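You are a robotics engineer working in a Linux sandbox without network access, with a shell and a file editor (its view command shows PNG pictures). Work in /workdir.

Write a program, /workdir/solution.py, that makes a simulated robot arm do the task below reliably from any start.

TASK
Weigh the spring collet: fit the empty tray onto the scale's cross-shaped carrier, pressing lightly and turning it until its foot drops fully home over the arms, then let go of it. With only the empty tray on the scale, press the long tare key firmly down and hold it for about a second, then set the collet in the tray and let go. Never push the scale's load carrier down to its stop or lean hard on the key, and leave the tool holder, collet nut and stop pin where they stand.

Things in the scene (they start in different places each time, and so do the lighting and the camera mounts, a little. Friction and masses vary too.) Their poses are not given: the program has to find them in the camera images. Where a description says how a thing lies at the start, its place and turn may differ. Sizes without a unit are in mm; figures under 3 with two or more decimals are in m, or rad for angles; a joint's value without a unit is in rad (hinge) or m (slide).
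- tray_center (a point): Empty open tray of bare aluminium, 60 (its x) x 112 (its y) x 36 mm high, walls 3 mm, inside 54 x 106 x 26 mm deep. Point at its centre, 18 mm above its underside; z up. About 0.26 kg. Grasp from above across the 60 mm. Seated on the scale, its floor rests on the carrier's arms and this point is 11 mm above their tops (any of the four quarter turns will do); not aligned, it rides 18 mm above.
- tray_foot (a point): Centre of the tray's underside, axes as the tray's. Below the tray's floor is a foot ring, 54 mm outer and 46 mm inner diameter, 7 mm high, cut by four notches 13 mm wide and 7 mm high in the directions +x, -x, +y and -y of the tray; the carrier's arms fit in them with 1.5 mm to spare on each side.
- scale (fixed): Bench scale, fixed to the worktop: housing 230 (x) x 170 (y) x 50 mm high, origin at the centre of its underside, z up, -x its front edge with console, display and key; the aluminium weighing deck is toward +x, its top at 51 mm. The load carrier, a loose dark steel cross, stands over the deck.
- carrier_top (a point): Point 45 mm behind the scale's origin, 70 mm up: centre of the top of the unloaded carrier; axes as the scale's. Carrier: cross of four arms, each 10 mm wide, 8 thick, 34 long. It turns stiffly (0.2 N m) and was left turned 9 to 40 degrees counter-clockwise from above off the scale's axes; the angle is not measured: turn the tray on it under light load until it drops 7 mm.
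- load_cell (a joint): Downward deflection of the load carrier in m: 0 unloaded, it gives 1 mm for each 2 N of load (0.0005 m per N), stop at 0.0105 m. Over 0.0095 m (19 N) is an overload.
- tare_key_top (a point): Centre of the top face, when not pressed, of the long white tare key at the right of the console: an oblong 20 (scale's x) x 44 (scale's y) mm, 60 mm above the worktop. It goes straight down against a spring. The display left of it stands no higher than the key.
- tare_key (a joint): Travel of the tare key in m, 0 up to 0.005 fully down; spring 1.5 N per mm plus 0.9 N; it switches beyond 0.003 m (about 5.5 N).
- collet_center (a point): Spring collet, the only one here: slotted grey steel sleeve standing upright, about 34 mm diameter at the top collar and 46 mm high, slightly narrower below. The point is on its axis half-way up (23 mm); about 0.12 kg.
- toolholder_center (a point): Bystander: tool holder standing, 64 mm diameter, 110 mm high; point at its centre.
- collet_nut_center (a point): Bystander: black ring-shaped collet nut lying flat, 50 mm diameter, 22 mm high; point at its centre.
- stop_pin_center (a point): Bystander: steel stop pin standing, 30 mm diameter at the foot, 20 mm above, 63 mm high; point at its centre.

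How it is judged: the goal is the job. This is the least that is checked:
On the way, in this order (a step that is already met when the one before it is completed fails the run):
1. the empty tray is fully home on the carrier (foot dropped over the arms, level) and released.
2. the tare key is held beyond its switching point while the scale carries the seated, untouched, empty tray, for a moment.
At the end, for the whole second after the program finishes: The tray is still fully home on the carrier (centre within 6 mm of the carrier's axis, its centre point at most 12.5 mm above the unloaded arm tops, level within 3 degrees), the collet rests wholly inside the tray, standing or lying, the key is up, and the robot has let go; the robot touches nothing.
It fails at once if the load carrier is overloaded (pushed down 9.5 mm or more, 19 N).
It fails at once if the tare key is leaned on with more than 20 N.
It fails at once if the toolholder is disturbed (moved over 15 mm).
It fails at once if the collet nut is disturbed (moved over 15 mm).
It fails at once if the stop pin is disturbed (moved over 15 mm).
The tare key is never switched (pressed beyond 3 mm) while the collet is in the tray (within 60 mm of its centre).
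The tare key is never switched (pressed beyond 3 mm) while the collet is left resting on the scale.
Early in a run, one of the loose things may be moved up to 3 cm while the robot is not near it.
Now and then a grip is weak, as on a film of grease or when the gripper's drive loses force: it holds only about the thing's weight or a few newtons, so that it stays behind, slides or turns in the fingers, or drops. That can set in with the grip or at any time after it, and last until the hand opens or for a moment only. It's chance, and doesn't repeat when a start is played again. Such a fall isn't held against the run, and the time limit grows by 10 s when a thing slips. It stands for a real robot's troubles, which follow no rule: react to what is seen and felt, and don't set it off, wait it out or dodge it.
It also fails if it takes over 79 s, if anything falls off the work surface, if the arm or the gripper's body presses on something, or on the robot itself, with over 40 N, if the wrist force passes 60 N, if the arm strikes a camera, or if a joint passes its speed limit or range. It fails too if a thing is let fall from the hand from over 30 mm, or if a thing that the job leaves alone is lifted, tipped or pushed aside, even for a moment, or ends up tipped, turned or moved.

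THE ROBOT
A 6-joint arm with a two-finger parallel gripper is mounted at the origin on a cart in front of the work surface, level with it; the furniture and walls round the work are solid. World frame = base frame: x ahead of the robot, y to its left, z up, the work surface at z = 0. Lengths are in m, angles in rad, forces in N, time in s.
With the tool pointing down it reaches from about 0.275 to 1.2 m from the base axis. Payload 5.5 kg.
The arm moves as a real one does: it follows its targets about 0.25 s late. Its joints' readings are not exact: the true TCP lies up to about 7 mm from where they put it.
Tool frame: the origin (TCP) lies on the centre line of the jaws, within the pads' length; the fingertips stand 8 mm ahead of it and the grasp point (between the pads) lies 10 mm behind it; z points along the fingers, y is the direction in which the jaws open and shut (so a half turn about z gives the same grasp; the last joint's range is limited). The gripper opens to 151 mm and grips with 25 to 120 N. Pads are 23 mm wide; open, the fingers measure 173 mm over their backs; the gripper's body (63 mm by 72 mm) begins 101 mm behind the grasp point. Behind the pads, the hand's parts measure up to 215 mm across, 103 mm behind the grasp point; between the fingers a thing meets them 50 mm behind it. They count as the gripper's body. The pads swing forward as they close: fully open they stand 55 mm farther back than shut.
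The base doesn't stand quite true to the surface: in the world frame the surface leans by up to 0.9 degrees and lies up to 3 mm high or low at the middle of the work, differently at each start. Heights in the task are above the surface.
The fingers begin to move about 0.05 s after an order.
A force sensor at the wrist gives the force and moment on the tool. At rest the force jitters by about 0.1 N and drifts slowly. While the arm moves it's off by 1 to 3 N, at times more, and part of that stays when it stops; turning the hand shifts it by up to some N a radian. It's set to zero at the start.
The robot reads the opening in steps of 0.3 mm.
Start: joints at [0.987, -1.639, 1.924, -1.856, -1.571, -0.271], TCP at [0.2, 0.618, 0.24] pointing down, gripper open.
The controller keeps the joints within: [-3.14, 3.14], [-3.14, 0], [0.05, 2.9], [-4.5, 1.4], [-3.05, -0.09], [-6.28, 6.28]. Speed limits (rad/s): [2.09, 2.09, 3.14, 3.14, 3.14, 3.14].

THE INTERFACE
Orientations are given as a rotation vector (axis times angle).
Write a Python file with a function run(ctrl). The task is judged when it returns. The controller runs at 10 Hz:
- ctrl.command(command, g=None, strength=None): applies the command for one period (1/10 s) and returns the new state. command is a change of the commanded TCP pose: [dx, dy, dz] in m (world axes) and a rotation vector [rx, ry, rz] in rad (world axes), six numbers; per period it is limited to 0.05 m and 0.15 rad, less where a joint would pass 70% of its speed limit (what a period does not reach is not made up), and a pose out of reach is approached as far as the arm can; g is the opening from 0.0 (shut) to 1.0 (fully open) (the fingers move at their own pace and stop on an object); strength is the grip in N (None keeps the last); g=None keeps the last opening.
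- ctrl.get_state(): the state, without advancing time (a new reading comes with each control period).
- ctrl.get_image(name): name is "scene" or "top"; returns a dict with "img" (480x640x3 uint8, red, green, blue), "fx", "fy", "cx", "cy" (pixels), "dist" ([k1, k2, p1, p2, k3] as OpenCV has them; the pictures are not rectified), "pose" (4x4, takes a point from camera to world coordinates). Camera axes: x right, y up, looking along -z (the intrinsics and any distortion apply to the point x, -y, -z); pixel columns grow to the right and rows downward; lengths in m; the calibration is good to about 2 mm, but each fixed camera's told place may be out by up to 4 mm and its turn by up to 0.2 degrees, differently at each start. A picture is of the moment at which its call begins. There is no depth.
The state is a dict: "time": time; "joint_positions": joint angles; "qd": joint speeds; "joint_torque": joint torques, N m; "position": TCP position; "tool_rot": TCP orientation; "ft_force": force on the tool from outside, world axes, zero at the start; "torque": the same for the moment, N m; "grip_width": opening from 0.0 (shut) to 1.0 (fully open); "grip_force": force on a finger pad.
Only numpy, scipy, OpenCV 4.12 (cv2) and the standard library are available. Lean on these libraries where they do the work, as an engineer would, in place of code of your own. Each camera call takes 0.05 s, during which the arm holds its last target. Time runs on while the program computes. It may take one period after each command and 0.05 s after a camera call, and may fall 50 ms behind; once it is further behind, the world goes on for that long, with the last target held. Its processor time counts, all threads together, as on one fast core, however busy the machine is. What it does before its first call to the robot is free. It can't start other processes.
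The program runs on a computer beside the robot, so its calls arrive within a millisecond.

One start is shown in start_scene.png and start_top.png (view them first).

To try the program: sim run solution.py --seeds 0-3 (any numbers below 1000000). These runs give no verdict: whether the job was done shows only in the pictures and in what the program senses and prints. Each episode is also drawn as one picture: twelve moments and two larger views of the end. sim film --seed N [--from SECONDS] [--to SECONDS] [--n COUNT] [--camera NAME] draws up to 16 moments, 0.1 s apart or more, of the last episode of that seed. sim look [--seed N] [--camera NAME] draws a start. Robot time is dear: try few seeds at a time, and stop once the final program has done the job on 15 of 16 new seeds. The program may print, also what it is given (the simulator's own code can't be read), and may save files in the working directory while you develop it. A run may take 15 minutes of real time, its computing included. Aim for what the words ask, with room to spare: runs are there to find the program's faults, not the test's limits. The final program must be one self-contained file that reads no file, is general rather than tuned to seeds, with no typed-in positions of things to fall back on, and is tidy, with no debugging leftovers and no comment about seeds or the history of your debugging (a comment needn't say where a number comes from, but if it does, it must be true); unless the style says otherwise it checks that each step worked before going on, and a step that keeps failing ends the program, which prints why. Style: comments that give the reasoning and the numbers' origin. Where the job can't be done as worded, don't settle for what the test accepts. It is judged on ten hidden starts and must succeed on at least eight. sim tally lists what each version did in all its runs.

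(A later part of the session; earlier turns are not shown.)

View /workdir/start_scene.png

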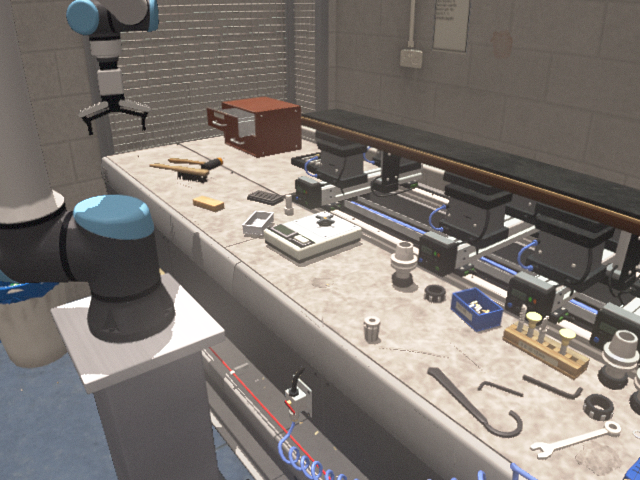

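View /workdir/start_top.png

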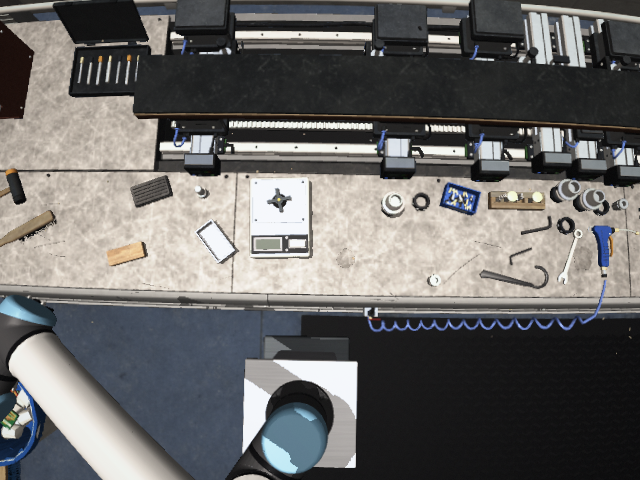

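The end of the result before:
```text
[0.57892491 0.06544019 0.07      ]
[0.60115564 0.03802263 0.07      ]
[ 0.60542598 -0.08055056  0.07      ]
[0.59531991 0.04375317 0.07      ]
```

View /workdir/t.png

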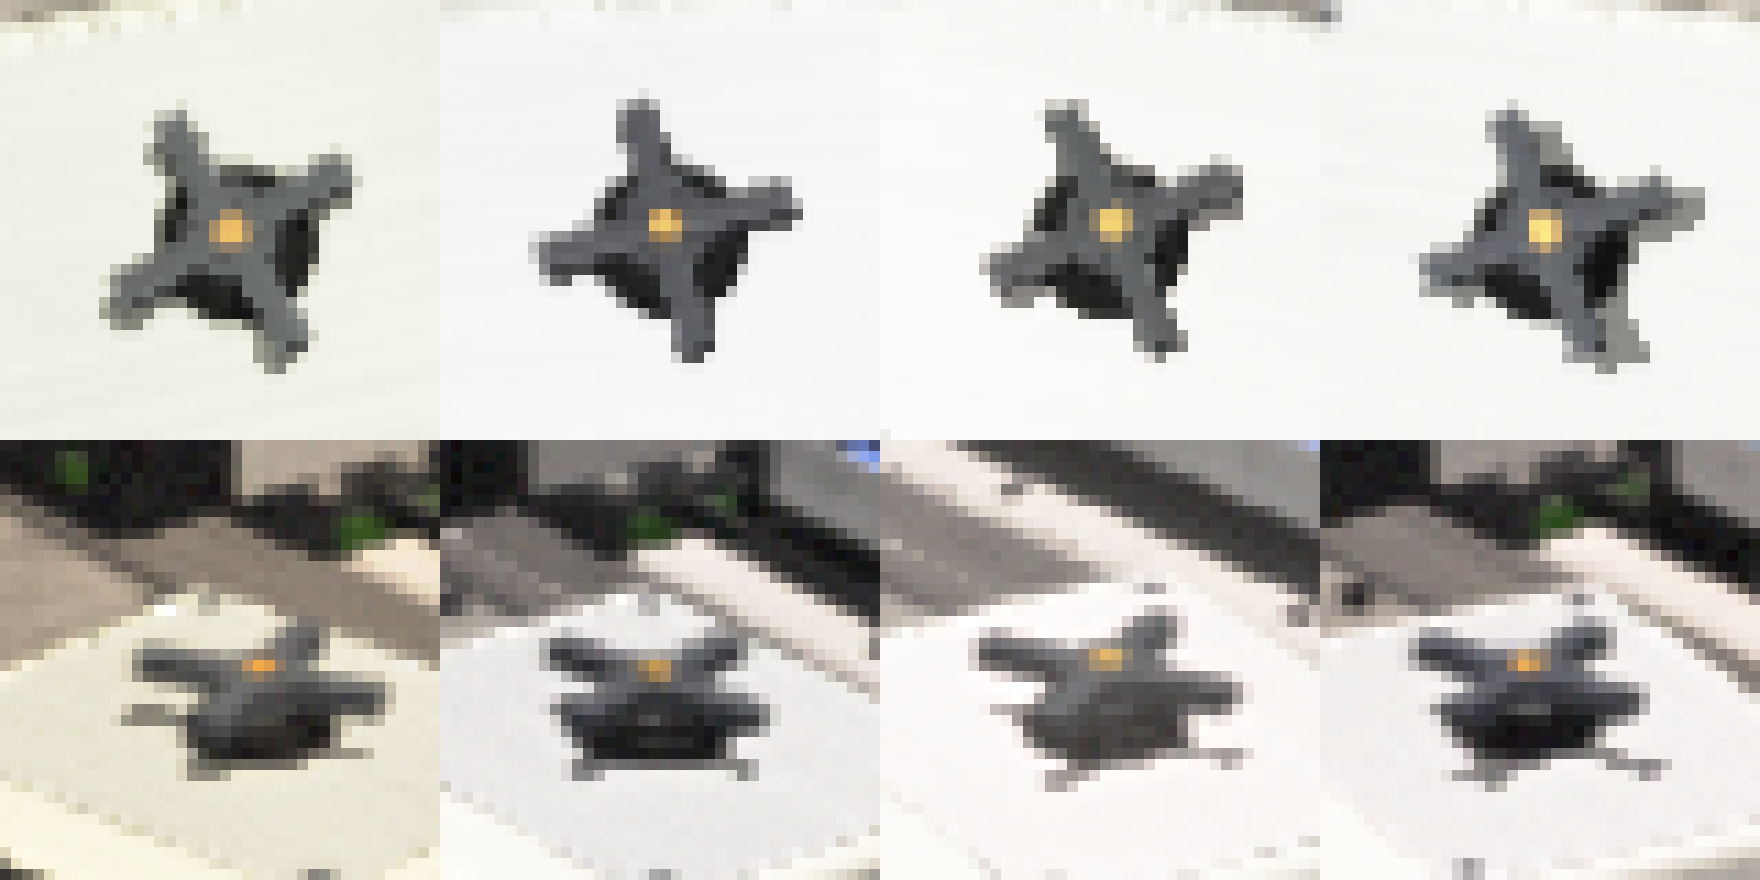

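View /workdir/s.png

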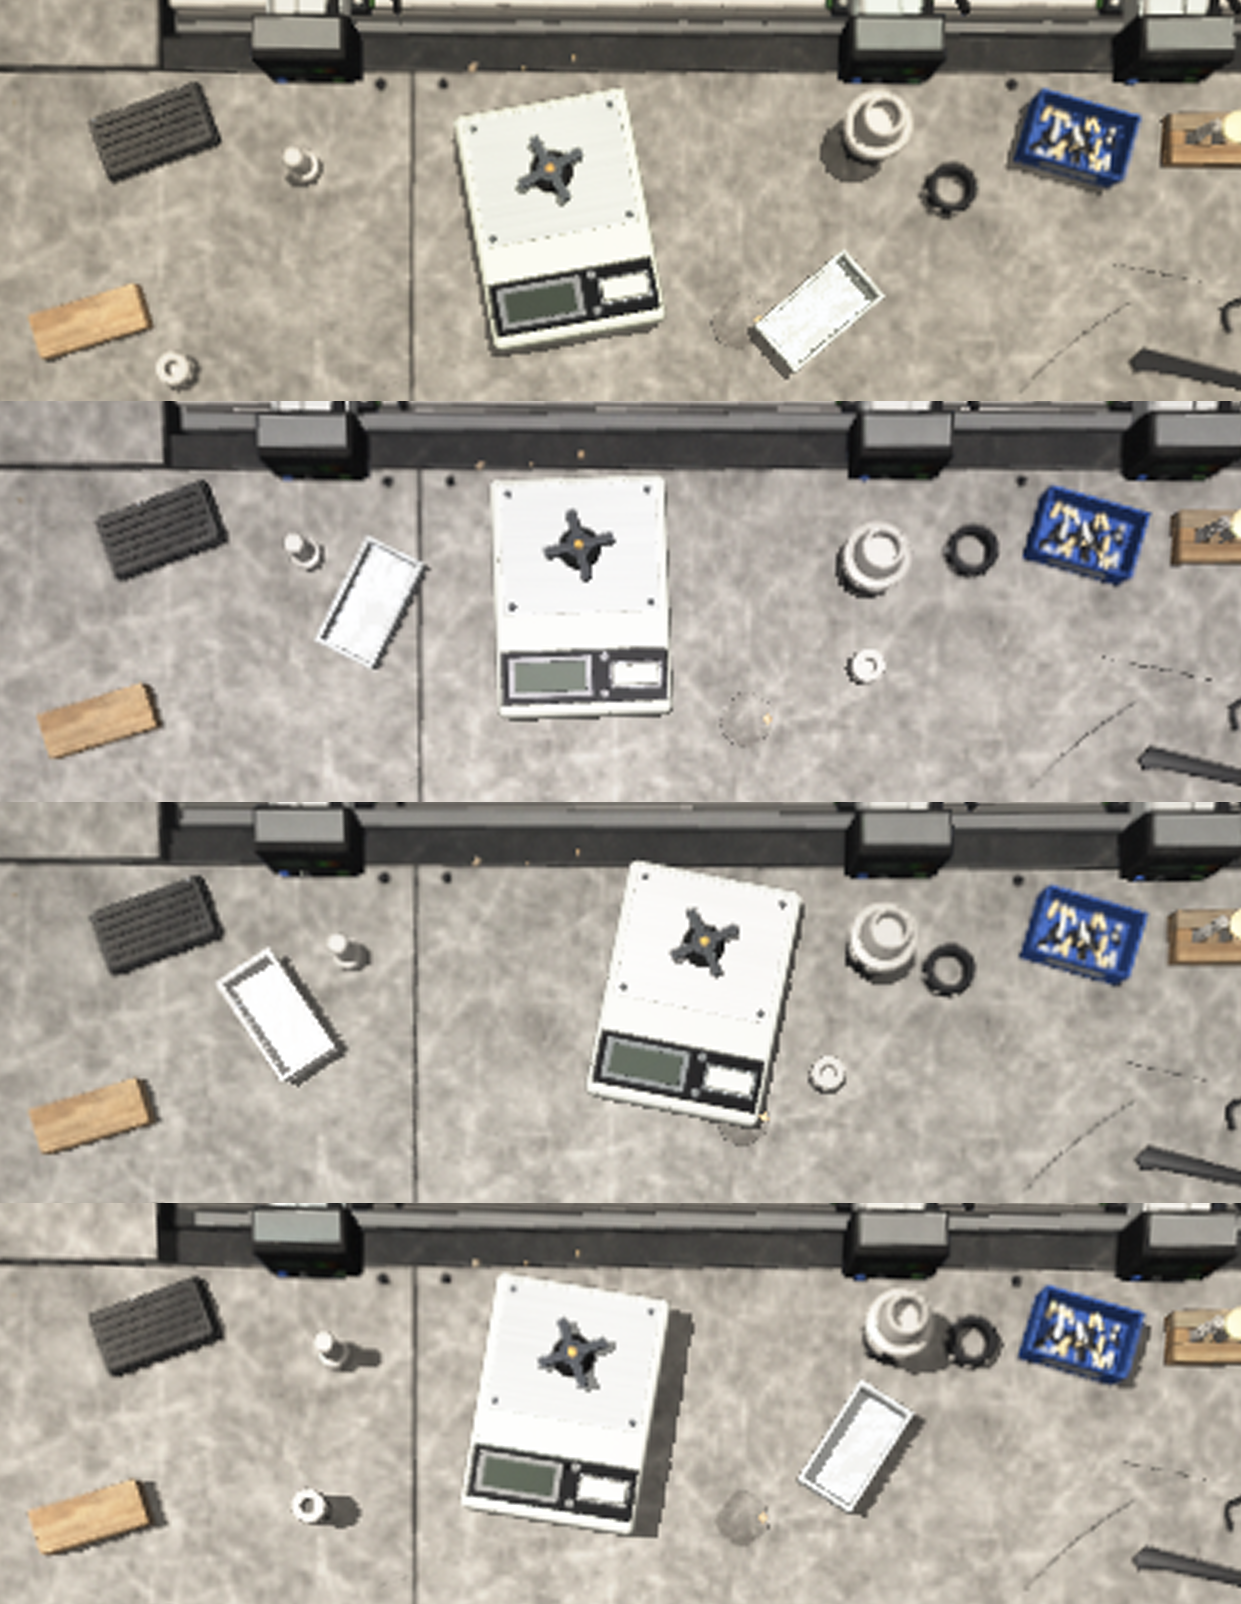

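```bash
cd /workdir; sed -i 's/range(3)/range(1)/; /print/d; /^    for n in (.top.,.scene.):$/{x;s/^/x/;/xx/{x;d};x}' grab.py; cat grab.py; sim run grab.py --seeds 4-27 | grep -c ran
cat > ex1.py <<'E'
import numpy as np, pickle
from scipy.spatial.transform import Rotation as Ro
def down(yaw): return Ro.from_euler('z',yaw)*Ro.from_rotvec([np.pi,0,0])
def run(ctrl):
    L=[];I=[]
    s=ctrl.get_state(); st={'p':s['position'].copy(),'R':Ro.from_rotvec(s['tool_rot']),'tag':''}
    def step(p,R,g=None,f=None):
        s=ctrl.command(np.r_[p-st['p'],(R*st['R'].inv()).as_rotvec()],g,f); st['p']=np.array(p);st['R']=R
        L.append(dict(s,cmd=st['p'].copy(),tag=st['tag'])); return s
    def move(p,yaw=None,v=0.3,g=None,f=None,w=4):
        p=np.array(p,float);p0=st['p'];R0=st['R'];rv=((down(yaw) if yaw is not None else R0)*R0.inv()).as_rotvec()
        n=int(np.ceil(max(np.linalg.norm(p-p0)/v,np.linalg.norm(rv)/0.9,0.3)*10*1.5))
        for i in range(1,n+1):
            a=i/n;a=a*a*(3-2*a); step(p0+a*(p-p0),Ro.from_rotvec(a*rv)*R0,g,f)
        for i in range(w): step(st['p'],st['R'])
    def snap(): I.append({n:ctrl.get_image(n) for n in('top','scene')})
    def touch(d,v,thr,mx):
        f0=ctrl.get_state()['ft_force'];d=np.array(d,float)
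        for i in range(int(mx/v*10)):
            s=step(st['p']+d*v/10,st['R'])
            if -(s['ft_force']-f0)@d>thr: break
        for i in range(6): s=step(st['p'],st['R'])
        print(st['tag'],s['position'],st['p'],s['ft_force']-f0,s['torque'],s['grip_width'])
    np.set_printoptions(precision=4,suppress=True)
    print(st['R'].as_matrix())
    st['tag']='go';move([0.5,0.25,0.2],np.pi/2,g=0.6);snap()
    move([0.601,0.038,0.12],np.pi/2);snap()
    move([0.601,0.038,0.12],0,g=0.0);snap()
    move([0.601,0.038,0.092],0)
    st['tag']='carrier';touch([0,0,-1],0.006,4,0.025);snap()
    st['tag']='go';move([0.601,0.038,0.11],0);move([0.45,-0.15,0.11],0,w=0);move([0.45,-0.15,0.02],0)
    st['tag']='t0';touch([0,0,-1],0.006,3,0.03);snap()
    for w in (0.4,0.6):
        st['tag']='go';move(st['p']+[0,0,0.002],g=w,w=8)
        st['tag']='t%g'%w;touch([0,0,-1],0.006,3,0.03);snap()
    st['tag']='go';move([0.45,-0.15,0.06],0,w=0)
    st['tag']='open';move([0.45,-0.15,0.06],0,g=1,w=10);snap()
    st['tag']='close';move([0.45,-0.15,0.06],0,g=0,w=18);snap()
    pickle.dump((L,I),open('data/ex1.pkl','wb'))
E
sim run ex1.py --seeds 3
```

```text
import numpy as np, pickle, time, os
def run(ctrl):
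    s=ctrl.get_state()
    d={'state':s}
    for n in ('top','scene'):
        d[n]=[ctrl.get_image(n) for _ in range(1)]
    k=len(os.listdir('data'))
    pickle.dump(d,open('data/g_%d.pkl'%int(time.time()*1000),'wb'))
24
seed 3: stopped at 17.40 s: the force at the wrist passed 60 N (17.4 s)
  peaks (forces smoothed over 0.04 s; joint_speed as a share of its limit): {'wrist_N': 60.37, 'joint_speed': 0.27}
  printed:
    [[ 0.3077  0.9515 -0.    ]
     [ 0.9515 -0.3077  0.    ]
     [ 0.     -0.     -1.    ]]
    carrier [0.6012 0.038  0.0785] [0.601  0.038  0.0782] [-3.1841  0.2383  6.9527] [0.284  1.2448 0.0178] 0.0
seed 3 drawn, picture: /workdir/pics/film_29_3.png
1 run
```

View /workdir/pics/film_29_3.png

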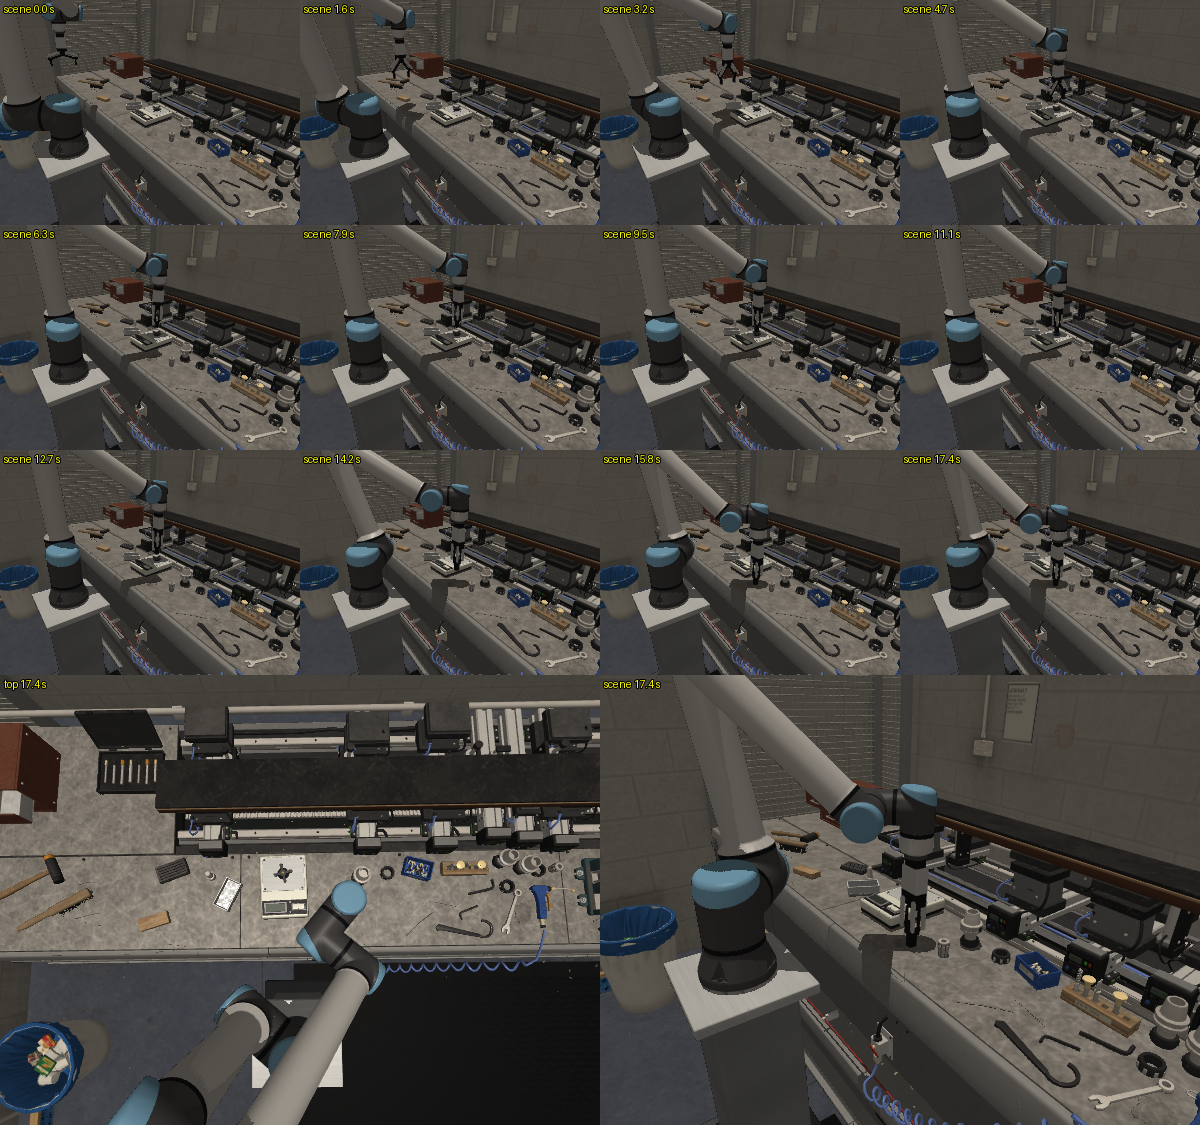

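```bash
cd /workdir; python3 - <<'E'
s=open('ex1.py').read()
s=s.replace("""        for i in range(6): s=step(st['p'],st['R'])
""","""        pk=s
        s=step(s['position']-d*back,st['R'])
        for i in range(5): s=step(st['p'],st['R'])
        print('  at',pk['position'],pk['ft_force']-f0)
        pickle.dump((L,I),open('data/ex1.pkl','wb'))
""").replace("def touch(d,v,thr,mx):","def touch(d,v,thr,mx,back=0.001):")
a=s.index("    st['tag']='go';move([0.5,0.25");b=s.index("    pickle.dump((L,I),open('data/ex1.pkl','wb'))",a)
s=s[:a]+"""    st['tag']='go';move([0.5,0.25,0.2],np.pi/2,g=0.6);snap()
    move([0.601,0.038,0.12],np.pi/2);snap()
    move([0.601,0.038,0.12],0,g=0.0);snap()
    move([0.601,0.038,0.088],0)
    st['tag']='carrier';touch([0,0,-1],0.006,4,0.025,0);snap()
    st['tag']='go';move([0.601,0.038,0.10],0,w=0);move([0.58,-0.07,0.10],0,w=0);move([0.58,-0.07,0.045],0)
    st['tag']='sidey';touch([0,1,0],0.004,2,0.03);snap()
    st['tag']='go';move([0.58,-0.08,0.045],0,w=0);move([0.45,-0.15,0.045],0,w=0);move([0.45,-0.15,0.016],0)
    st['tag']='t0';touch([0,0,-1],0.003,2,0.03);snap()
    for w in (0.4,0.6):
        st['tag']='go';move(st['p']+[0,0,-0.002],g=w,w=5) if w>0.5 else move(st['p'],g=w,w=5)
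        st['tag']='t%g'%w;touch([0,0,-1],0.003,2,0.03);snap()
    st['tag']='go';move([0.45,-0.15,0.06],0,w=0)
    st['tag']='open';move([0.45,-0.15,0.06],0,g=1,w=6);snap()
    st['tag']='close';move([0.45,-0.15,0.06],0,g=0,w=14);snap()
"""+s[b:]
open('ex1.py','w').write(s)
E
sim run ex1.py --seeds 3; python3 - <<'E'
import pickle,numpy as np,cv2
L,I=pickle.load(open('/workdir/data/ex1.pkl','rb'))
np.set_printoptions(precision=2,suppress=True,linewidth=200,floatmode='fixed')
for i,s in enumerate(L):
    nxt=any(x['tag']!=s['tag'] for x in L[i:i+12])
    if (s['tag']=='go' and i%3==0) or (s['tag']!='go' and (nxt or i%5==0 or s['tag']=='close')): print('%.1f'%s['time'],s['tag'],s['cmd']*1000,(s['position']-s['cmd'])*1000,s['ft_force'],s['torque']*10,'%.1f %.1f'%(s['grip_width']*151,s['grip_force']))
cv2.imwrite('/workdir/t.png',np.vstack([np.hstack([cv2.resize(i['top']['img'][100:340,160:480,::-1],None,fx=2,fy=2),cv2.resize(i['scene']['img'][100:340,160:480,::-1],None,fx=2,fy=2)]) for i in I[:4]]))
E
```

View /workdir/t.png

```text
seed 3: ran (36.7 s)
  peaks (forces smoothed over 0.04 s; joint_speed as a share of its limit): {'wrist_N': 21.8, 'joint_speed': 0.27}
  printed:
    [[ 0.3077  0.9515 -0.    ]
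     [ 0.9515 -0.3077  0.    ]
     [ 0.     -0.     -1.    ]]
      at [0.6011 0.038  0.08  ] [-1.8212  0.1324  4.1586]
    carrier [0.6011 0.038  0.0801] [0.6011 0.038  0.08  ] [-2.1715  0.1138  4.128 ] [0.1852 0.895  0.0025] 0.0
      at [ 0.58   -0.0574  0.045 ] [ 0.0541 -2.4993 -0.3187]
    sidey [ 0.58   -0.0584  0.045 ] [ 0.58   -0.0584  0.045 ] [-0.1007 -0.1619  0.4161] [-0.032  -0.0075 -0.013 ] 0.0
      at [ 0.4501 -0.1501  0.0082] [-5.7074  3.8349 13.6384]
    t0 [ 0.4501 -0.1501  0.0091] [ 0.4501 -0.1501  0.0092] [0.0343 0.5951 0.1158] [-0.0306 -0.0066 -0.0025] 0.0
      at [ 0.4501 -0.1501  0.0021] [-1.8313  1.0739  4.5398]
    t0.4 [ 0.4501 -0.1501  0.003 ] [ 0.4501 -0.1501  0.0031] [-0.2513 -0.0561 -0.3957] [-0.0381 -0.0018 -0.0068] 0.39962864721485414
      at [ 0.4501 -0.1501 -0.0062] [-2.5757  2.0142  7.728 ]
    t0.6 [ 0.4501 -0.1502 -0.0053] [ 0.4501 -0.1501 -0.0052] [0.1339 0.4758 0.3413] [-0.026  -0.0018 -0.0053] 0.5994429708222813
seed 3 drawn, picture: /workdir/pics/film_30_3.png
1 run
0.1 go [201.54 616.62 239.81] [-1.40  1.80  0.23] [-0.16  0.01 -0.04] [ 0.23  0.21 -0.02] 146.7 0.0
0.4 go [222.24 591.19 237.05] [-15.61  19.30   2.10] [-0.66  0.67 -0.53] [ 0.86  0.73 -0.02] 100.0 0.0
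0.7 go [261.69 542.73 231.78] [-29.73  37.22   4.09] [-0.02  0.95 -0.10] [ 0.62  0.64 -0.04] 90.5 0.0
1.0 go [312.86 479.87 224.96] [-38.63  49.27   5.54] [-0.52  0.90 -0.97] [ 0.35  0.43 -0.03] 90.5 0.0
1.3 go [368.71 411.26 217.51] [-42.26  54.55   6.05] [-0.15 -0.54 -0.55] [ 0.13  0.10 -0.03] 90.5 0.0
1.6 go [422.23 345.53 210.37] [-40.77  52.98   5.74] [-0.85 -1.36  1.90] [-0.29 -0.17  0.06] 90.5 0.0
1.9 go [466.36 291.32 204.49] [-34.05  44.29   4.74] [ 0.27 -1.41 -2.27] [-0.64 -0.41  0.04] 90.5 0.0
2.2 go [494.10 257.25 200.79] [-21.93  28.42   3.03] [ 0.15  0.08 -0.83] [-0.90 -0.70  0.02] 90.5 0.0
2.5 go [500.00 250.00 200.00] [-5.69  7.45  0.78] [ 0.10 -1.25 -0.79] [-1.03 -0.81 -0.09] 90.5 0.0
2.8 go [500.00 250.00 200.00] [-0.64  0.83  0.07] [-0.13 -0.59 -0.73] [-0.34 -0.19 -0.02] 90.5 0.0
3.2 go [513.65 221.34 189.19] [-10.72  22.81   8.67] [-0.59  0.44 -0.23] [1.25 0.61 0.03] 90.5 0.0
3.5 go [544.68 156.21 164.61] [-22.72  49.56  18.65] [-1.03 -0.25  0.00] [ 0.79  0.41 -0.02] 90.5 0.0
3.8 go [578.20  85.86 138.06] [-24.68  55.26  20.68] [ 0.70  1.54 -0.82] [-0.22 -0.07  0.01] 90.5 0.0
4.1 go [599.30  41.57 121.35] [-15.87  35.98  13.46] [ 0.49 -1.08 -0.16] [-1.42 -0.70 -0.02] 90.5 0.0
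4.4 go [601.00  38.00 120.00] [-2.78  6.45  2.37] [ 0.08 -0.92 -0.32] [-1.23 -0.51  0.02] 90.5 0.0
4.8 go [601.00  38.00 120.00] [-0.13  0.30  0.10] [-0.38  0.08 -0.85] [-0.30 -0.24  0.04] 84.4 0.0
5.1 go [601.00  38.00 120.00] [0.00 0.02 0.01] [-0.03 -0.51 -0.61] [-0.26 -0.17 -0.02] 36.3 0.0
5.4 go [601.00  38.00 120.00] [ 0.02 -0.02 -0.01] [ 0.06  0.11 -0.08] [-0.32 -0.12 -0.02] 0.0 0.0
5.7 go [601.00  38.00 120.00] [ 0.00 -0.02 -0.01] [-0.42  0.78  0.37] [-0.23 -0.10 -0.06] 0.0 0.0
6.0 go [601.00  38.00 120.00] [ 0.01 -0.01  0.00] [-1.07  0.05 -0.87] [-0.17 -0.06  0.02] -0.0 0.0
6.3 go [601.00  38.00 120.00] [ 0.00 -0.01 -0.01] [-0.25  0.03 -0.07] [-0.27 -0.14 -0.07] 0.0 0.0
6.6 go [601.00  38.00 120.00] [0.02 0.00 0.01] [ 0.24 -0.00  1.04] [-0.11 -0.07 -0.01] -0.0 0.0
6.9 go [601.00  38.00 120.00] [ 0.01 -0.01 -0.01] [ 0.06  0.02 -1.09] [-0.17 -0.09 -0.04] 0.0 0.0
7.2 go [601.00  38.00 120.00] [ 0.03 -0.01  0.02] [ 0.06 -0.37 -0.52] [-0.23 -0.13 -0.08] 0.0 0.0
7.5 go [601.00  38.00 120.00] [ 0.02  0.00 -0.00] [ 0.22 -0.39 -0.61] [-0.23 -0.08 -0.07] -0.0 0.0
7.8 go [601.00  38.00 120.00] [ 0.01 -0.01 -0.01] [-0.08 -0.57 -0.47] [-0.22 -0.06  0.01] 0.0 0.0
8.2 go [601.00  38.00  99.26] [ 0.20 -0.04 15.90] [-0.77 -0.99 -0.27] [-0.31 -0.08 -0.03] -0.0 0.0
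8.5 go [601.00  38.00  88.00] [ 0.01 -0.01  7.82] [-0.03 -0.38 -0.71] [-0.21  0.07 -0.04] 0.0 0.0
8.8 go [601.00  38.00  88.00] [-0.04 -0.02  0.88] [-0.29  0.09 -0.50] [-0.19 -0.02 -0.03] -0.0 0.0
8.9 carrier [601.00  38.00  87.40] [-0.01 -0.01  1.01] [-0.06 -0.12 -0.62] [-0.18 -0.03  0.03] 0.0 0.0
9.4 carrier [601.00  38.00  84.40] [0.01 0.01 1.42] [-0.44 -0.22 -0.38] [-0.24 -0.04 -0.07] 0.0 0.0
9.9 carrier [601.00  38.00  81.40] [ 0.01 -0.02  1.43] [-0.10 -0.38 -0.04] [-0.25 -0.01 -0.04] 0.0 0.0
10.0 carrier [601.00  38.00  80.80] [0.03 0.00 1.45] [-0.19 -0.25 -0.26] [-0.15 -0.05  0.01] 0.0 0.1
10.1 carrier [601.00  38.00  80.20] [0.05 0.01 1.48] [-0.31  0.18  0.85] [ 0.34  1.47 -0.03] 0.0 0.6
10.2 carrier [601.00  38.00  79.60] [ 0.05 -0.01  1.49] [-1.09 -0.03  2.09] [ 0.76  3.37 -0.01] 0.0 1.1
10.3 carrier [601.00  38.00  79.00] [ 0.10 -0.00  1.56] [-1.61 -0.33  3.09] [1.22 5.21 0.03] 0.0 1.6
10.4 carrier [601.00  38.00  78.40] [ 0.10 -0.01  1.58] [-2.11  0.23  3.66] [1.61 7.18 0.02] 0.0 2.1
10.5 carrier [601.10  37.99  79.98] [ 0.05 -0.02 -0.46] [-2.76  0.22  4.97] [2.00 8.24 0.09] 0.0 2.6
10.6 carrier [601.10  37.99  79.98] [ 0.04  0.01 -0.44] [-2.81  0.31  4.60] [2.05 9.38 0.04] 0.0 2.5
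10.7 carrier [601.10  37.99  79.98] [ 0.04  0.00 -0.20] [-2.71  0.17  4.13] [1.96 9.43 0.06] 0.0 2.3
10.8 carrier [601.10  37.99  79.98] [ 0.04  0.00 -0.04] [-2.74  0.27  3.82] [1.87 9.14 0.12] 0.0 2.1
10.9 carrier [601.10  37.99  79.98] [0.03 0.00 0.05] [-2.66  0.05  3.56] [1.85 9.02 0.02] 0.0 2.1
11.0 carrier [601.10  37.99  79.98] [0.05 0.00 0.10] [-2.46  0.21  3.63] [1.85 8.95 0.03] 0.0 2.0
11.3 go [601.06  37.99  87.03] [-0.01  0.02 -6.16] [-1.85 -0.15  0.99] [ 1.09  5.64 -0.02] 0.0 1.2
11.6 go [601.00  38.00 100.00] [ 0.09 -0.03 -8.77] [-0.14 -0.33 -0.60] [-0.16  0.01 -0.01] 0.0 0.0
11.9 go [590.50 -16.00 100.00] [ 8.35 41.64 -1.17] [1.17 1.45 0.20] [ 2.12 -0.41 -0.08] -0.0 0.0
12.2 go [580.00 -70.00 100.00] [ 8.27 37.91 -0.10] [-0.78 -1.46  0.06] [-1.73  0.14  0.06] 0.0 0.0
12.5 go [580.00 -70.00  64.36] [ 1.64  5.00 27.32] [ 0.44 -0.85  0.51] [-1.10  0.31 -0.05] 0.0 0.0
12.8 go [580.00 -70.00  45.00] [ 0.29  0.44 13.45] [-0.35 -0.63 -0.69] [-0.36  0.09 -0.08] 0.0 0.0
13.1 go [580.00 -70.00  45.00] [-0.01  0.04  1.53] [-0.14 -0.25 -0.81] [-0.22 -0.05 -0.01] 0.0 0.0
13.5 sidey [580.00 -68.40  45.00] [ 0.00 -0.89  0.06] [ 0.08 -0.08 -0.70] [-0.21 -0.05  0.01] 0.0 0.0
14.0 sidey [580.00 -66.40  45.00] [ 0.00 -0.96 -0.01] [-0.26 -0.05 -0.31] [-0.32 -0.03  0.04] -0.0 0.0
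14.5 sidey [580.00 -64.40  45.00] [ 0.00 -0.96 -0.01] [-0.11 -0.10 -0.65] [-0.32 -0.04 -0.06] 0.0 0.0
15.0 sidey [580.00 -62.40  45.00] [ 0.01 -0.96 -0.01] [-0.52 -0.24 -0.78] [-0.30  0.04  0.04] 0.0 0.0
15.5 sidey [580.00 -60.40  45.00] [ 0.02 -0.95  0.00] [ 0.06 -0.41 -0.57] [-0.37 -0.06 -0.01] -0.0 0.0
16.0 sidey [580.00 -58.40  45.00] [ 0.03 -0.97  0.02] [ 0.43 -0.73 -0.31] [-0.28 -0.12 -0.03] -0.0 0.0
16.1 sidey [580.00 -58.00  45.00] [ 0.02 -0.95 -0.01] [ 0.13 -0.52 -0.73] [-0.31 -0.06 -0.08] 0.0 0.0
16.2 sidey [580.00 -57.60  45.00] [ 0.02 -0.95 -0.00] [ 0.10 -0.64 -0.32] [-0.29  0.02  0.01] 0.0 0.0
16.3 sidey [580.00 -57.20  45.00] [ 0.01 -0.96  0.00] [ 0.10 -0.70  0.02] [-0.32 -0.06  0.01] -0.0 0.0
16.4 sidey [580.00 -56.80  45.00] [-0.00 -0.96 -0.01] [-0.24 -0.85 -0.23] [-0.31 -0.08 -0.07] -0.0 0.0
16.5 sidey [580.00 -56.40  45.00] [ 0.01 -1.04  0.01] [-0.09 -2.75 -1.13] [-8.37 -0.37  0.27] -0.0 1.0
16.6 sidey [580.01 -58.44  45.01] [-0.02  1.12 -0.01] [ 0.07 -4.20 -2.42] [-15.16  -1.39   0.37] -0.0 1.9
16.7 sidey [580.01 -58.44  45.01] [0.00 0.85 0.01] [-0.22 -2.11 -0.74] [-5.72 -0.02  0.10] -0.0 0.7
16.8 sidey [580.01 -58.44  45.01] [ 0.01  0.58 -0.00] [-0.14 -0.55 -0.72] [-0.29 -0.06 -0.09] -0.0 0.0
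16.9 sidey [580.01 -58.44  45.01] [ 0.01  0.32 -0.01] [-0.27 -0.46 -0.53] [-0.35 -0.07 -0.09] 0.0 0.0
17.0 sidey [580.01 -58.44  45.01] [ 0.01  0.16 -0.00] [-0.32 -0.42 -0.33] [-0.43 -0.12 -0.00] 0.0 0.0
17.1 sidey [580.01 -58.44  45.01] [0.02 0.05 0.00] [-0.24 -0.41 -0.39] [-0.32 -0.07 -0.13] 0.0 0.0
17.4 go [580.01 -66.03  45.01] [ 0.00  6.70 -0.01] [-0.43  0.06 -0.66] [ 0.31  0.01 -0.08] -0.0 0.0
17.7 go [580.00 -80.00  45.00] [0.07 9.40 0.02] [1.01 0.18 0.10] [-0.49 -0.17 -0.03] 0.0 0.0
18.0 go [ 538.87 -102.15   45.00] [32.20 18.49  0.04] [ 1.75  0.23 -0.29] [ 0.81 -1.74 -0.13] -0.0 0.0
18.3 go [ 470.31 -139.06   45.00] [50.89 26.06  0.67] [1.13 1.71 0.61] [-0.18 -0.23  0.03] 0.0 0.0
18.6 go [ 450.00 -150.00   41.98] [17.11  8.15  3.42] [-0.28  0.10 -0.29] [-1.37  1.86 -0.05] 0.0 0.0
18.9 go [ 450.00 -150.00   19.02] [ 2.15  0.78 16.09] [ 0.26 -0.30 -0.30] [-0.53  0.38 -0.02] 0.0 0.0
19.2 go [ 450.00 -150.00   16.00] [0.17 0.12 3.61] [ 0.19 -0.61 -0.97] [-0.32  0.01 -0.04] 0.0 0.0
19.6 t0 [ 450.00 -150.00   15.40] [ 0.03 -0.01  0.68] [-0.10 -0.62 -0.13] [-0.37  0.05 -0.04] -0.0 0.0
20.1 t0 [ 450.00 -150.00   13.90] [ 0.01 -0.02  0.71] [ 0.04 -0.34 -0.32] [-0.27 -0.01 -0.04] 0.0 0.0
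20.6 t0 [ 450.00 -150.00   12.40] [ 0.01 -0.01  0.72] [-0.16 -0.27 -0.25] [-0.29 -0.10 -0.10] -0.0 0.0
21.1 t0 [ 450.00 -150.00   10.90] [ 0.01 -0.02  0.71] [-0.20 -0.23 -0.16] [-0.37  0.05 -0.02] 0.0 0.0
21.6 t0 [ 450.00 -150.00    9.40] [0.01 0.00 0.71] [-0.22 -0.33 -0.05] [-0.34  0.00 -0.07] 0.0 0.0
21.9 t0 [ 450.00 -150.00    8.50] [ 0.02 -0.01  0.72] [ 0.19 -0.17 -0.18] [-0.32 -0.04 -0.05] 0.0 0.0
22.0 t0 [ 450.00 -150.00    8.20] [ 0.01 -0.01  0.71] [ 0.16 -0.20 -0.31] [-0.26 -0.07 -0.06] 0.0 0.0
22.1 t0 [ 450.00 -150.00    7.90] [ 0.03 -0.02  0.73] [ 0.03 -0.27 -0.20] [-0.28  0.02  0.02] 0.0 0.0
22.2 t0 [ 450.00 -150.00    7.60] [0.02 0.01 0.72] [-0.05 -0.21 -0.05] [-0.28 -0.02  0.03] 0.0 0.1
22.3 t0 [ 450.00 -150.00    7.30] [ 0.07 -0.10  0.86] [-5.73  3.01 13.36] [13.42 21.79  0.32] 0.0 6.8
22.4 t0 [ 450.07 -150.10    9.16] [ 0.02 -0.04 -1.03] [-9.05  5.21 20.04] [22.29 34.48  0.52] 0.0 10.1
22.5 t0 [ 450.07 -150.10    9.16] [-0.02  0.04 -0.87] [-1.34  0.65  2.01] [3.61 5.32 0.04] 0.0 1.1
22.6 t0 [ 450.07 -150.10    9.16] [ 0.02  0.01 -0.54] [ 0.05 -0.39  0.11] [-0.34 -0.09  0.08] 0.0 0.0
22.7 t0 [ 450.07 -150.10    9.16] [ 0.02 -0.00 -0.29] [-0.09 -0.32  0.03] [-0.30  0.03 -0.05] -0.0 0.0
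22.8 t0 [ 450.07 -150.10    9.16] [ 0.02  0.02 -0.15] [ 0.13 -0.38 -0.12] [-0.34 -0.09 -0.05] 0.0 0.0
22.9 t0 [ 450.07 -150.10    9.16] [ 0.00 -0.01 -0.07] [ 0.02 -0.23 -0.16] [-0.31 -0.07 -0.03] 0.0 0.0
23.2 go [ 450.07 -150.10    9.16] [ 0.01 -0.00 -0.02] [ 0.23 -0.23 -0.21] [-0.33 -0.02  0.02] 22.3 0.0
23.5 go [ 450.07 -150.10    9.16] [ 0.00 -0.01 -0.01] [ 0.32 -0.33 -0.29] [-0.22 -0.13 -0.04] 60.3 0.0
23.8 go [ 450.07 -150.10    9.16] [ 0.02 -0.03  0.01] [ 0.23 -0.16 -0.13] [-0.23 -0.02 -0.03] 60.3 0.0
24.2 t0.4 [ 450.07 -150.10    8.56] [ 0.02 -0.03  0.49] [ 0.23 -0.17 -0.16] [-0.35 -0.04 -0.07] 60.3 0.0
24.7 t0.4 [ 450.07 -150.10    7.06] [ 0.01 -0.01  0.72] [ 0.36 -0.39 -0.06] [-0.34 -0.01  0.01] 60.3 0.0
25.2 t0.4 [ 450.07 -150.10    5.56] [ 0.02 -0.00  0.71] [-0.17  0.16 -0.19] [-0.24 -0.02 -0.03] 60.3 0.0
25.7 t0.4 [ 450.07 -150.10    4.06] [ 0.00 -0.01  0.71] [-0.12 -0.36 -0.33] [-0.30  0.03 -0.06] 60.3 0.0
26.2 t0.4 [ 450.07 -150.10    2.56] [ 0.02 -0.00  0.72] [ 0.05  0.05 -0.38] [-0.21 -0.13 -0.08] 60.3 0.0
26.3 t0.4 [ 450.07 -150.10    2.26] [ 0.03 -0.02  0.73] [ 0.04  0.03 -0.55] [-0.25 -0.06  0.02] 60.3 0.0
26.4 t0.4 [ 450.07 -150.10    1.96] [-0.01  0.01  0.70] [ 0.12 -0.09 -0.37] [-0.32 -0.04 -0.09] 60.3 0.0
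26.5 t0.4 [ 450.07 -150.10    1.66] [ 0.01 -0.01  0.71] [-0.08  0.15 -0.36] [-0.28 -0.06  0.01] 60.3 0.0
26.6 t0.4 [ 450.07 -150.10    1.36] [ 0.03 -0.02  0.75] [-1.57  0.86  4.37] [4.35 6.27 0.33] 60.3 2.3
26.7 t0.4 [ 450.10 -150.12    3.11] [ 0.03 -0.03 -1.09] [-5.64  3.42 12.61] [15.35 21.13  0.84] 60.3 6.5
26.8 t0.4 [ 450.10 -150.12    3.11] [ 0.01  0.01 -0.88] [ 0.23 -0.08 -0.54] [-0.22  0.04 -0.05] 60.3 0.0
26.9 t0.4 [ 450.10 -150.12    3.11] [ 0.02  0.00 -0.53] [ 0.04 -0.20 -0.49] [-0.26 -0.02  0.02] 60.3 0.0
27.0 t0.4 [ 450.10 -150.12    3.11] [ 0.02 -0.02 -0.26] [ 0.30 -0.31 -0.41] [-0.35 -0.09  0.02] 60.3 0.0
27.1 t0.4 [ 450.10 -150.12    3.11] [ 0.02 -0.02 -0.13] [ 0.15 -0.08 -0.48] [-0.39 -0.03 -0.03] 60.3 0.0
27.2 t0.4 [ 450.10 -150.12    3.11] [ 0.02  0.02 -0.07] [ 0.01 -0.27 -0.56] [-0.38 -0.02 -0.07] 60.3 0.0
27.5 go [ 450.10 -150.12    2.40] [ 0.02 -0.01  0.61] [ 0.08 -0.13 -0.44] [-0.19  0.14 -0.09] 82.7 0.0
27.8 go [ 450.10 -150.12    1.11] [ 0.01 -0.01  0.87] [ 0.03 -0.53 -0.50] [-0.34  0.01 -0.09] 90.5 0.0
28.1 go [ 450.10 -150.12    1.11] [-0.01  0.01  0.11] [-0.03 -0.77 -0.51] [-0.36 -0.02  0.01] 90.5 0.0
28.8 t0.6 [ 450.10 -150.12   -0.39] [ 0.02 -0.01  0.70] [-0.02 -0.47 -0.24] [-0.38  0.02 -0.04] 90.5 0.0
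29.3 t0.6 [ 450.10 -150.12   -1.89] [-0.00 -0.00  0.70] [-0.04 -0.33 -0.21] [-0.40  0.03 -0.06] 90.5 0.0
29.8 t0.6 [ 450.10 -150.12   -3.39] [ 0.02 -0.01  0.72] [ 0.09 -0.09 -0.21] [-0.32 -0.14  0.04] 90.5 0.0
30.3 t0.6 [ 450.10 -150.12   -4.89] [ 0.01 -0.01  0.72] [ 0.06 -0.41 -0.05] [-0.33 -0.03  0.05] 90.5 0.0
30.6 t0.6 [ 450.10 -150.12   -5.79] [ 0.01 -0.02  0.72] [ 0.06 -0.53 -0.16] [-0.34 -0.09  0.00] 90.5 0.0
30.7 t0.6 [ 450.10 -150.12   -6.09] [ 0.00 -0.01  0.71] [ 0.17 -0.22 -0.13] [-0.42 -0.06 -0.00] 90.5 0.0
30.8 t0.6 [ 450.10 -150.12   -6.39] [ 0.00 -0.01  0.70] [ 0.06 -0.10 -0.19] [-0.28 -0.04 -0.03] 90.5 0.0
30.9 t0.6 [ 450.10 -150.12   -6.69] [ 0.01 -0.00  0.71] [ 0.10 -0.26 -0.10] [-0.38 -0.04 -0.01] 90.5 0.0
31.0 t0.6 [ 450.10 -150.12   -6.99] [ 0.02 -0.02  0.75] [-2.71  1.34  7.25] [ 7.79 10.55  0.74] 90.5 3.7
31.1 t0.6 [ 450.12 -150.15   -5.24] [ 0.03 -0.03 -1.07] [-6.74  3.51 15.49] [18.61 24.99  1.28] 90.5 7.9
31.2 t0.6 [ 450.12 -150.15   -5.24] [ 0.04 -0.01 -0.85] [-0.20  0.12  0.30] [0.34 0.89 0.19] 90.5 0.2
31.3 t0.6 [ 450.12 -150.15   -5.24] [ 0.03 -0.01 -0.53] [ 0.17 -0.20 -0.11] [-0.36 -0.13  0.03] 90.5 0.0
31.4 t0.6 [ 450.12 -150.15   -5.24] [ 0.01 -0.02 -0.28] [-0.01 -0.09 -0.14] [-0.30 -0.06 -0.07] 90.5 0.0
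31.5 t0.6 [ 450.12 -150.15   -5.24] [ 0.02 -0.00 -0.13] [ 0.08 -0.04 -0.12] [-0.30 -0.10 -0.02] 90.5 0.0
31.6 t0.6 [ 450.12 -150.15   -5.24] [ 0.01 -0.01 -0.07] [ 0.00 -0.20 -0.13] [-0.26 -0.02 -0.05] 90.5 0.0
31.8 go [ 450.11 -150.13    1.55] [-0.05  0.03 -6.61] [-0.16 -0.21 -0.84] [-0.33  0.02  0.04] 90.5 0.0
32.1 go [ 450.01 -150.02   53.22] [  0.20  -0.21 -36.43] [-0.35 -1.27 -1.23] [-0.34 -0.05  0.04] 90.5 0.0
32.3 open [ 450.00 -150.00   60.00] [  0.64  -0.52 -16.24] [0.43 0.08 1.07] [-0.24  0.08 -0.14] 96.9 0.0
32.4 open [ 450.00 -150.00   60.00] [ 0.55 -0.43 -8.21] [-0.56 -0.60  0.44] [-0.25  0.24 -0.05] 112.9 0.0
32.5 open [ 450.00 -150.00   60.00] [ 0.35 -0.26 -3.97] [-0.06 -1.00 -0.34] [-0.28  0.10 -0.04] 128.8 0.0
32.6 open [ 450.00 -150.00   60.00] [ 0.19 -0.14 -1.89] [ 0.02 -1.02 -0.40] [-0.36 -0.01 -0.04] 142.2 0.0
32.7 open [ 450.00 -150.00   60.00] [ 0.11 -0.09 -0.86] [ 0.14 -0.47  0.11] [-0.36 -0.07 -0.03] 150.9 0.0
32.8 open [ 450.00 -150.00   60.00] [ 0.07 -0.05 -0.41] [-0.27 -0.45 -0.18] [-0.42 -0.03 -0.04] 150.9 0.0
32.9 open [ 450.00 -150.00   60.00] [ 0.02 -0.03 -0.20] [ 0.08 -0.64 -0.30] [-0.26  0.03 -0.08] 150.9 0.0
33.0 open [ 450.00 -150.00   60.00] [ 0.03 -0.00 -0.09] [-0.05 -0.48 -0.26] [-0.36 -0.06  0.04] 150.9 0.0
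33.1 open [ 450.00 -150.00   60.00] [ 0.02 -0.00 -0.03] [ 0.08 -0.32 -0.20] [-0.30 -0.12 -0.12] 150.9 0.0
33.2 open [ 450.00 -150.00   60.00] [ 0.02 -0.01 -0.01] [ 0.03 -0.24 -0.32] [-0.33 -0.05  0.02] 150.9 0.0
33.3 open [ 450.00 -150.00   60.00] [ 0.00  0.01 -0.02] [ 0.13 -0.15 -0.31] [-0.27 -0.06 -0.03] 150.9 0.0
33.5 close [ 450.00 -150.00   60.00] [ 0.02 -0.02  0.01] [-0.00 -0.41 -0.18] [-0.31 -0.06 -0.02] 146.7 0.0
33.6 close [ 450.00 -150.00   60.00] [ 0.02 -0.01  0.01] [-0.01 -0.29 -0.36] [-0.30 -0.03  0.05] 134.4 0.0
33.7 close [ 450.00 -150.00   60.00] [-0.00 -0.01 -0.01] [ 0.12 -0.27 -0.25] [-0.28  0.03  0.07] 118.7 0.0
33.8 close [ 450.00 -150.00   60.00] [ 0.01 -0.01 -0.00] [ 0.14 -0.29 -0.30] [-0.31 -0.02  0.01] 100.0 0.0
33.9 close [ 450.00 -150.00   60.00] [ 0.02 -0.01  0.00] [ 0.13 -0.28 -0.58] [-0.43 -0.09 -0.03] 80.7 0.0
34.0 close [ 450.00 -150.00   60.00] [ 0.00 -0.01  0.00] [ 0.11 -0.32 -0.47] [-0.31 -0.12 -0.06] 64.5 0.0
34.1 close [ 450.00 -150.00   60.00] [ 0.01 -0.01  0.00] [ 0.05 -0.25 -0.45] [-0.37 -0.15 -0.02] 48.6 0.0
34.2 close [ 450.00 -150.00   60.00] [-0.01  0.01 -0.02] [ 0.13 -0.27 -0.46] [-0.32 -0.11 -0.04] 32.4 0.0
34.3 close [ 450.00 -150.00   60.00] [ 0.01 -0.03  0.01] [ 0.13 -0.31 -0.35] [-0.39 -0.07 -0.05] 16.5 0.0
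34.4 close [ 450.00 -150.00   60.00] [ 0.01 -0.00 -0.00] [ 0.03 -0.28 -0.42] [-0.35 -0.04 -0.07] 1.1 0.0
34.5 close [ 450.00 -150.00   60.00] [ 0.00  0.01 -0.01] [ 0.03 -0.39 -0.30] [-0.25 -0.09 -0.01] 0.0 0.0
34.6 close [ 450.00 -150.00   60.00] [ 0.01 -0.01  0.01] [ 0.18 -0.24 -0.33] [-0.33 -0.07  0.02] 0.0 0.0
34.7 close [ 450.00 -150.00   60.00] [ 0.02 -0.01  0.01] [ 0.14 -0.20 -0.32] [-0.35 -0.09  0.00] 0.0 0.0
34.8 close [ 450.00 -150.00   60.00] [-0.00 -0.00 -0.01] [-0.08 -0.24 -0.38] [-0.45 -0.11 -0.08] -0.0 0.0
34.9 close [ 450.00 -150.00   60.00] [ 0.00 -0.01  0.01] [ 0.05 -0.25 -0.31] [-0.31  0.02 -0.08] 0.0 0.0
35.0 close [ 450.00 -150.00   60.00] [ 0.01 -0.01 -0.00] [ 0.22 -0.19 -0.29] [-0.32 -0.04  0.02] 0.0 0.0
35.1 close [ 450.00 -150.00   60.00] [ 0.02 -0.01 -0.00] [-0.04 -0.29 -0.33] [-0.36 -0.02  0.03] 0.0 0.0
35.2 close [ 450.00 -150.00   60.00] [ 0.01 -0.01  0.00] [ 0.16 -0.27 -0.44] [-0.21 -0.02 -0.03] 0.0 0.0
35.3 close [ 450.00 -150.00   60.00] [ 0.01  0.02 -0.01] [ 0.09 -0.27 -0.34] [-0.27 -0.01 -0.03] 0.0 0.0
```

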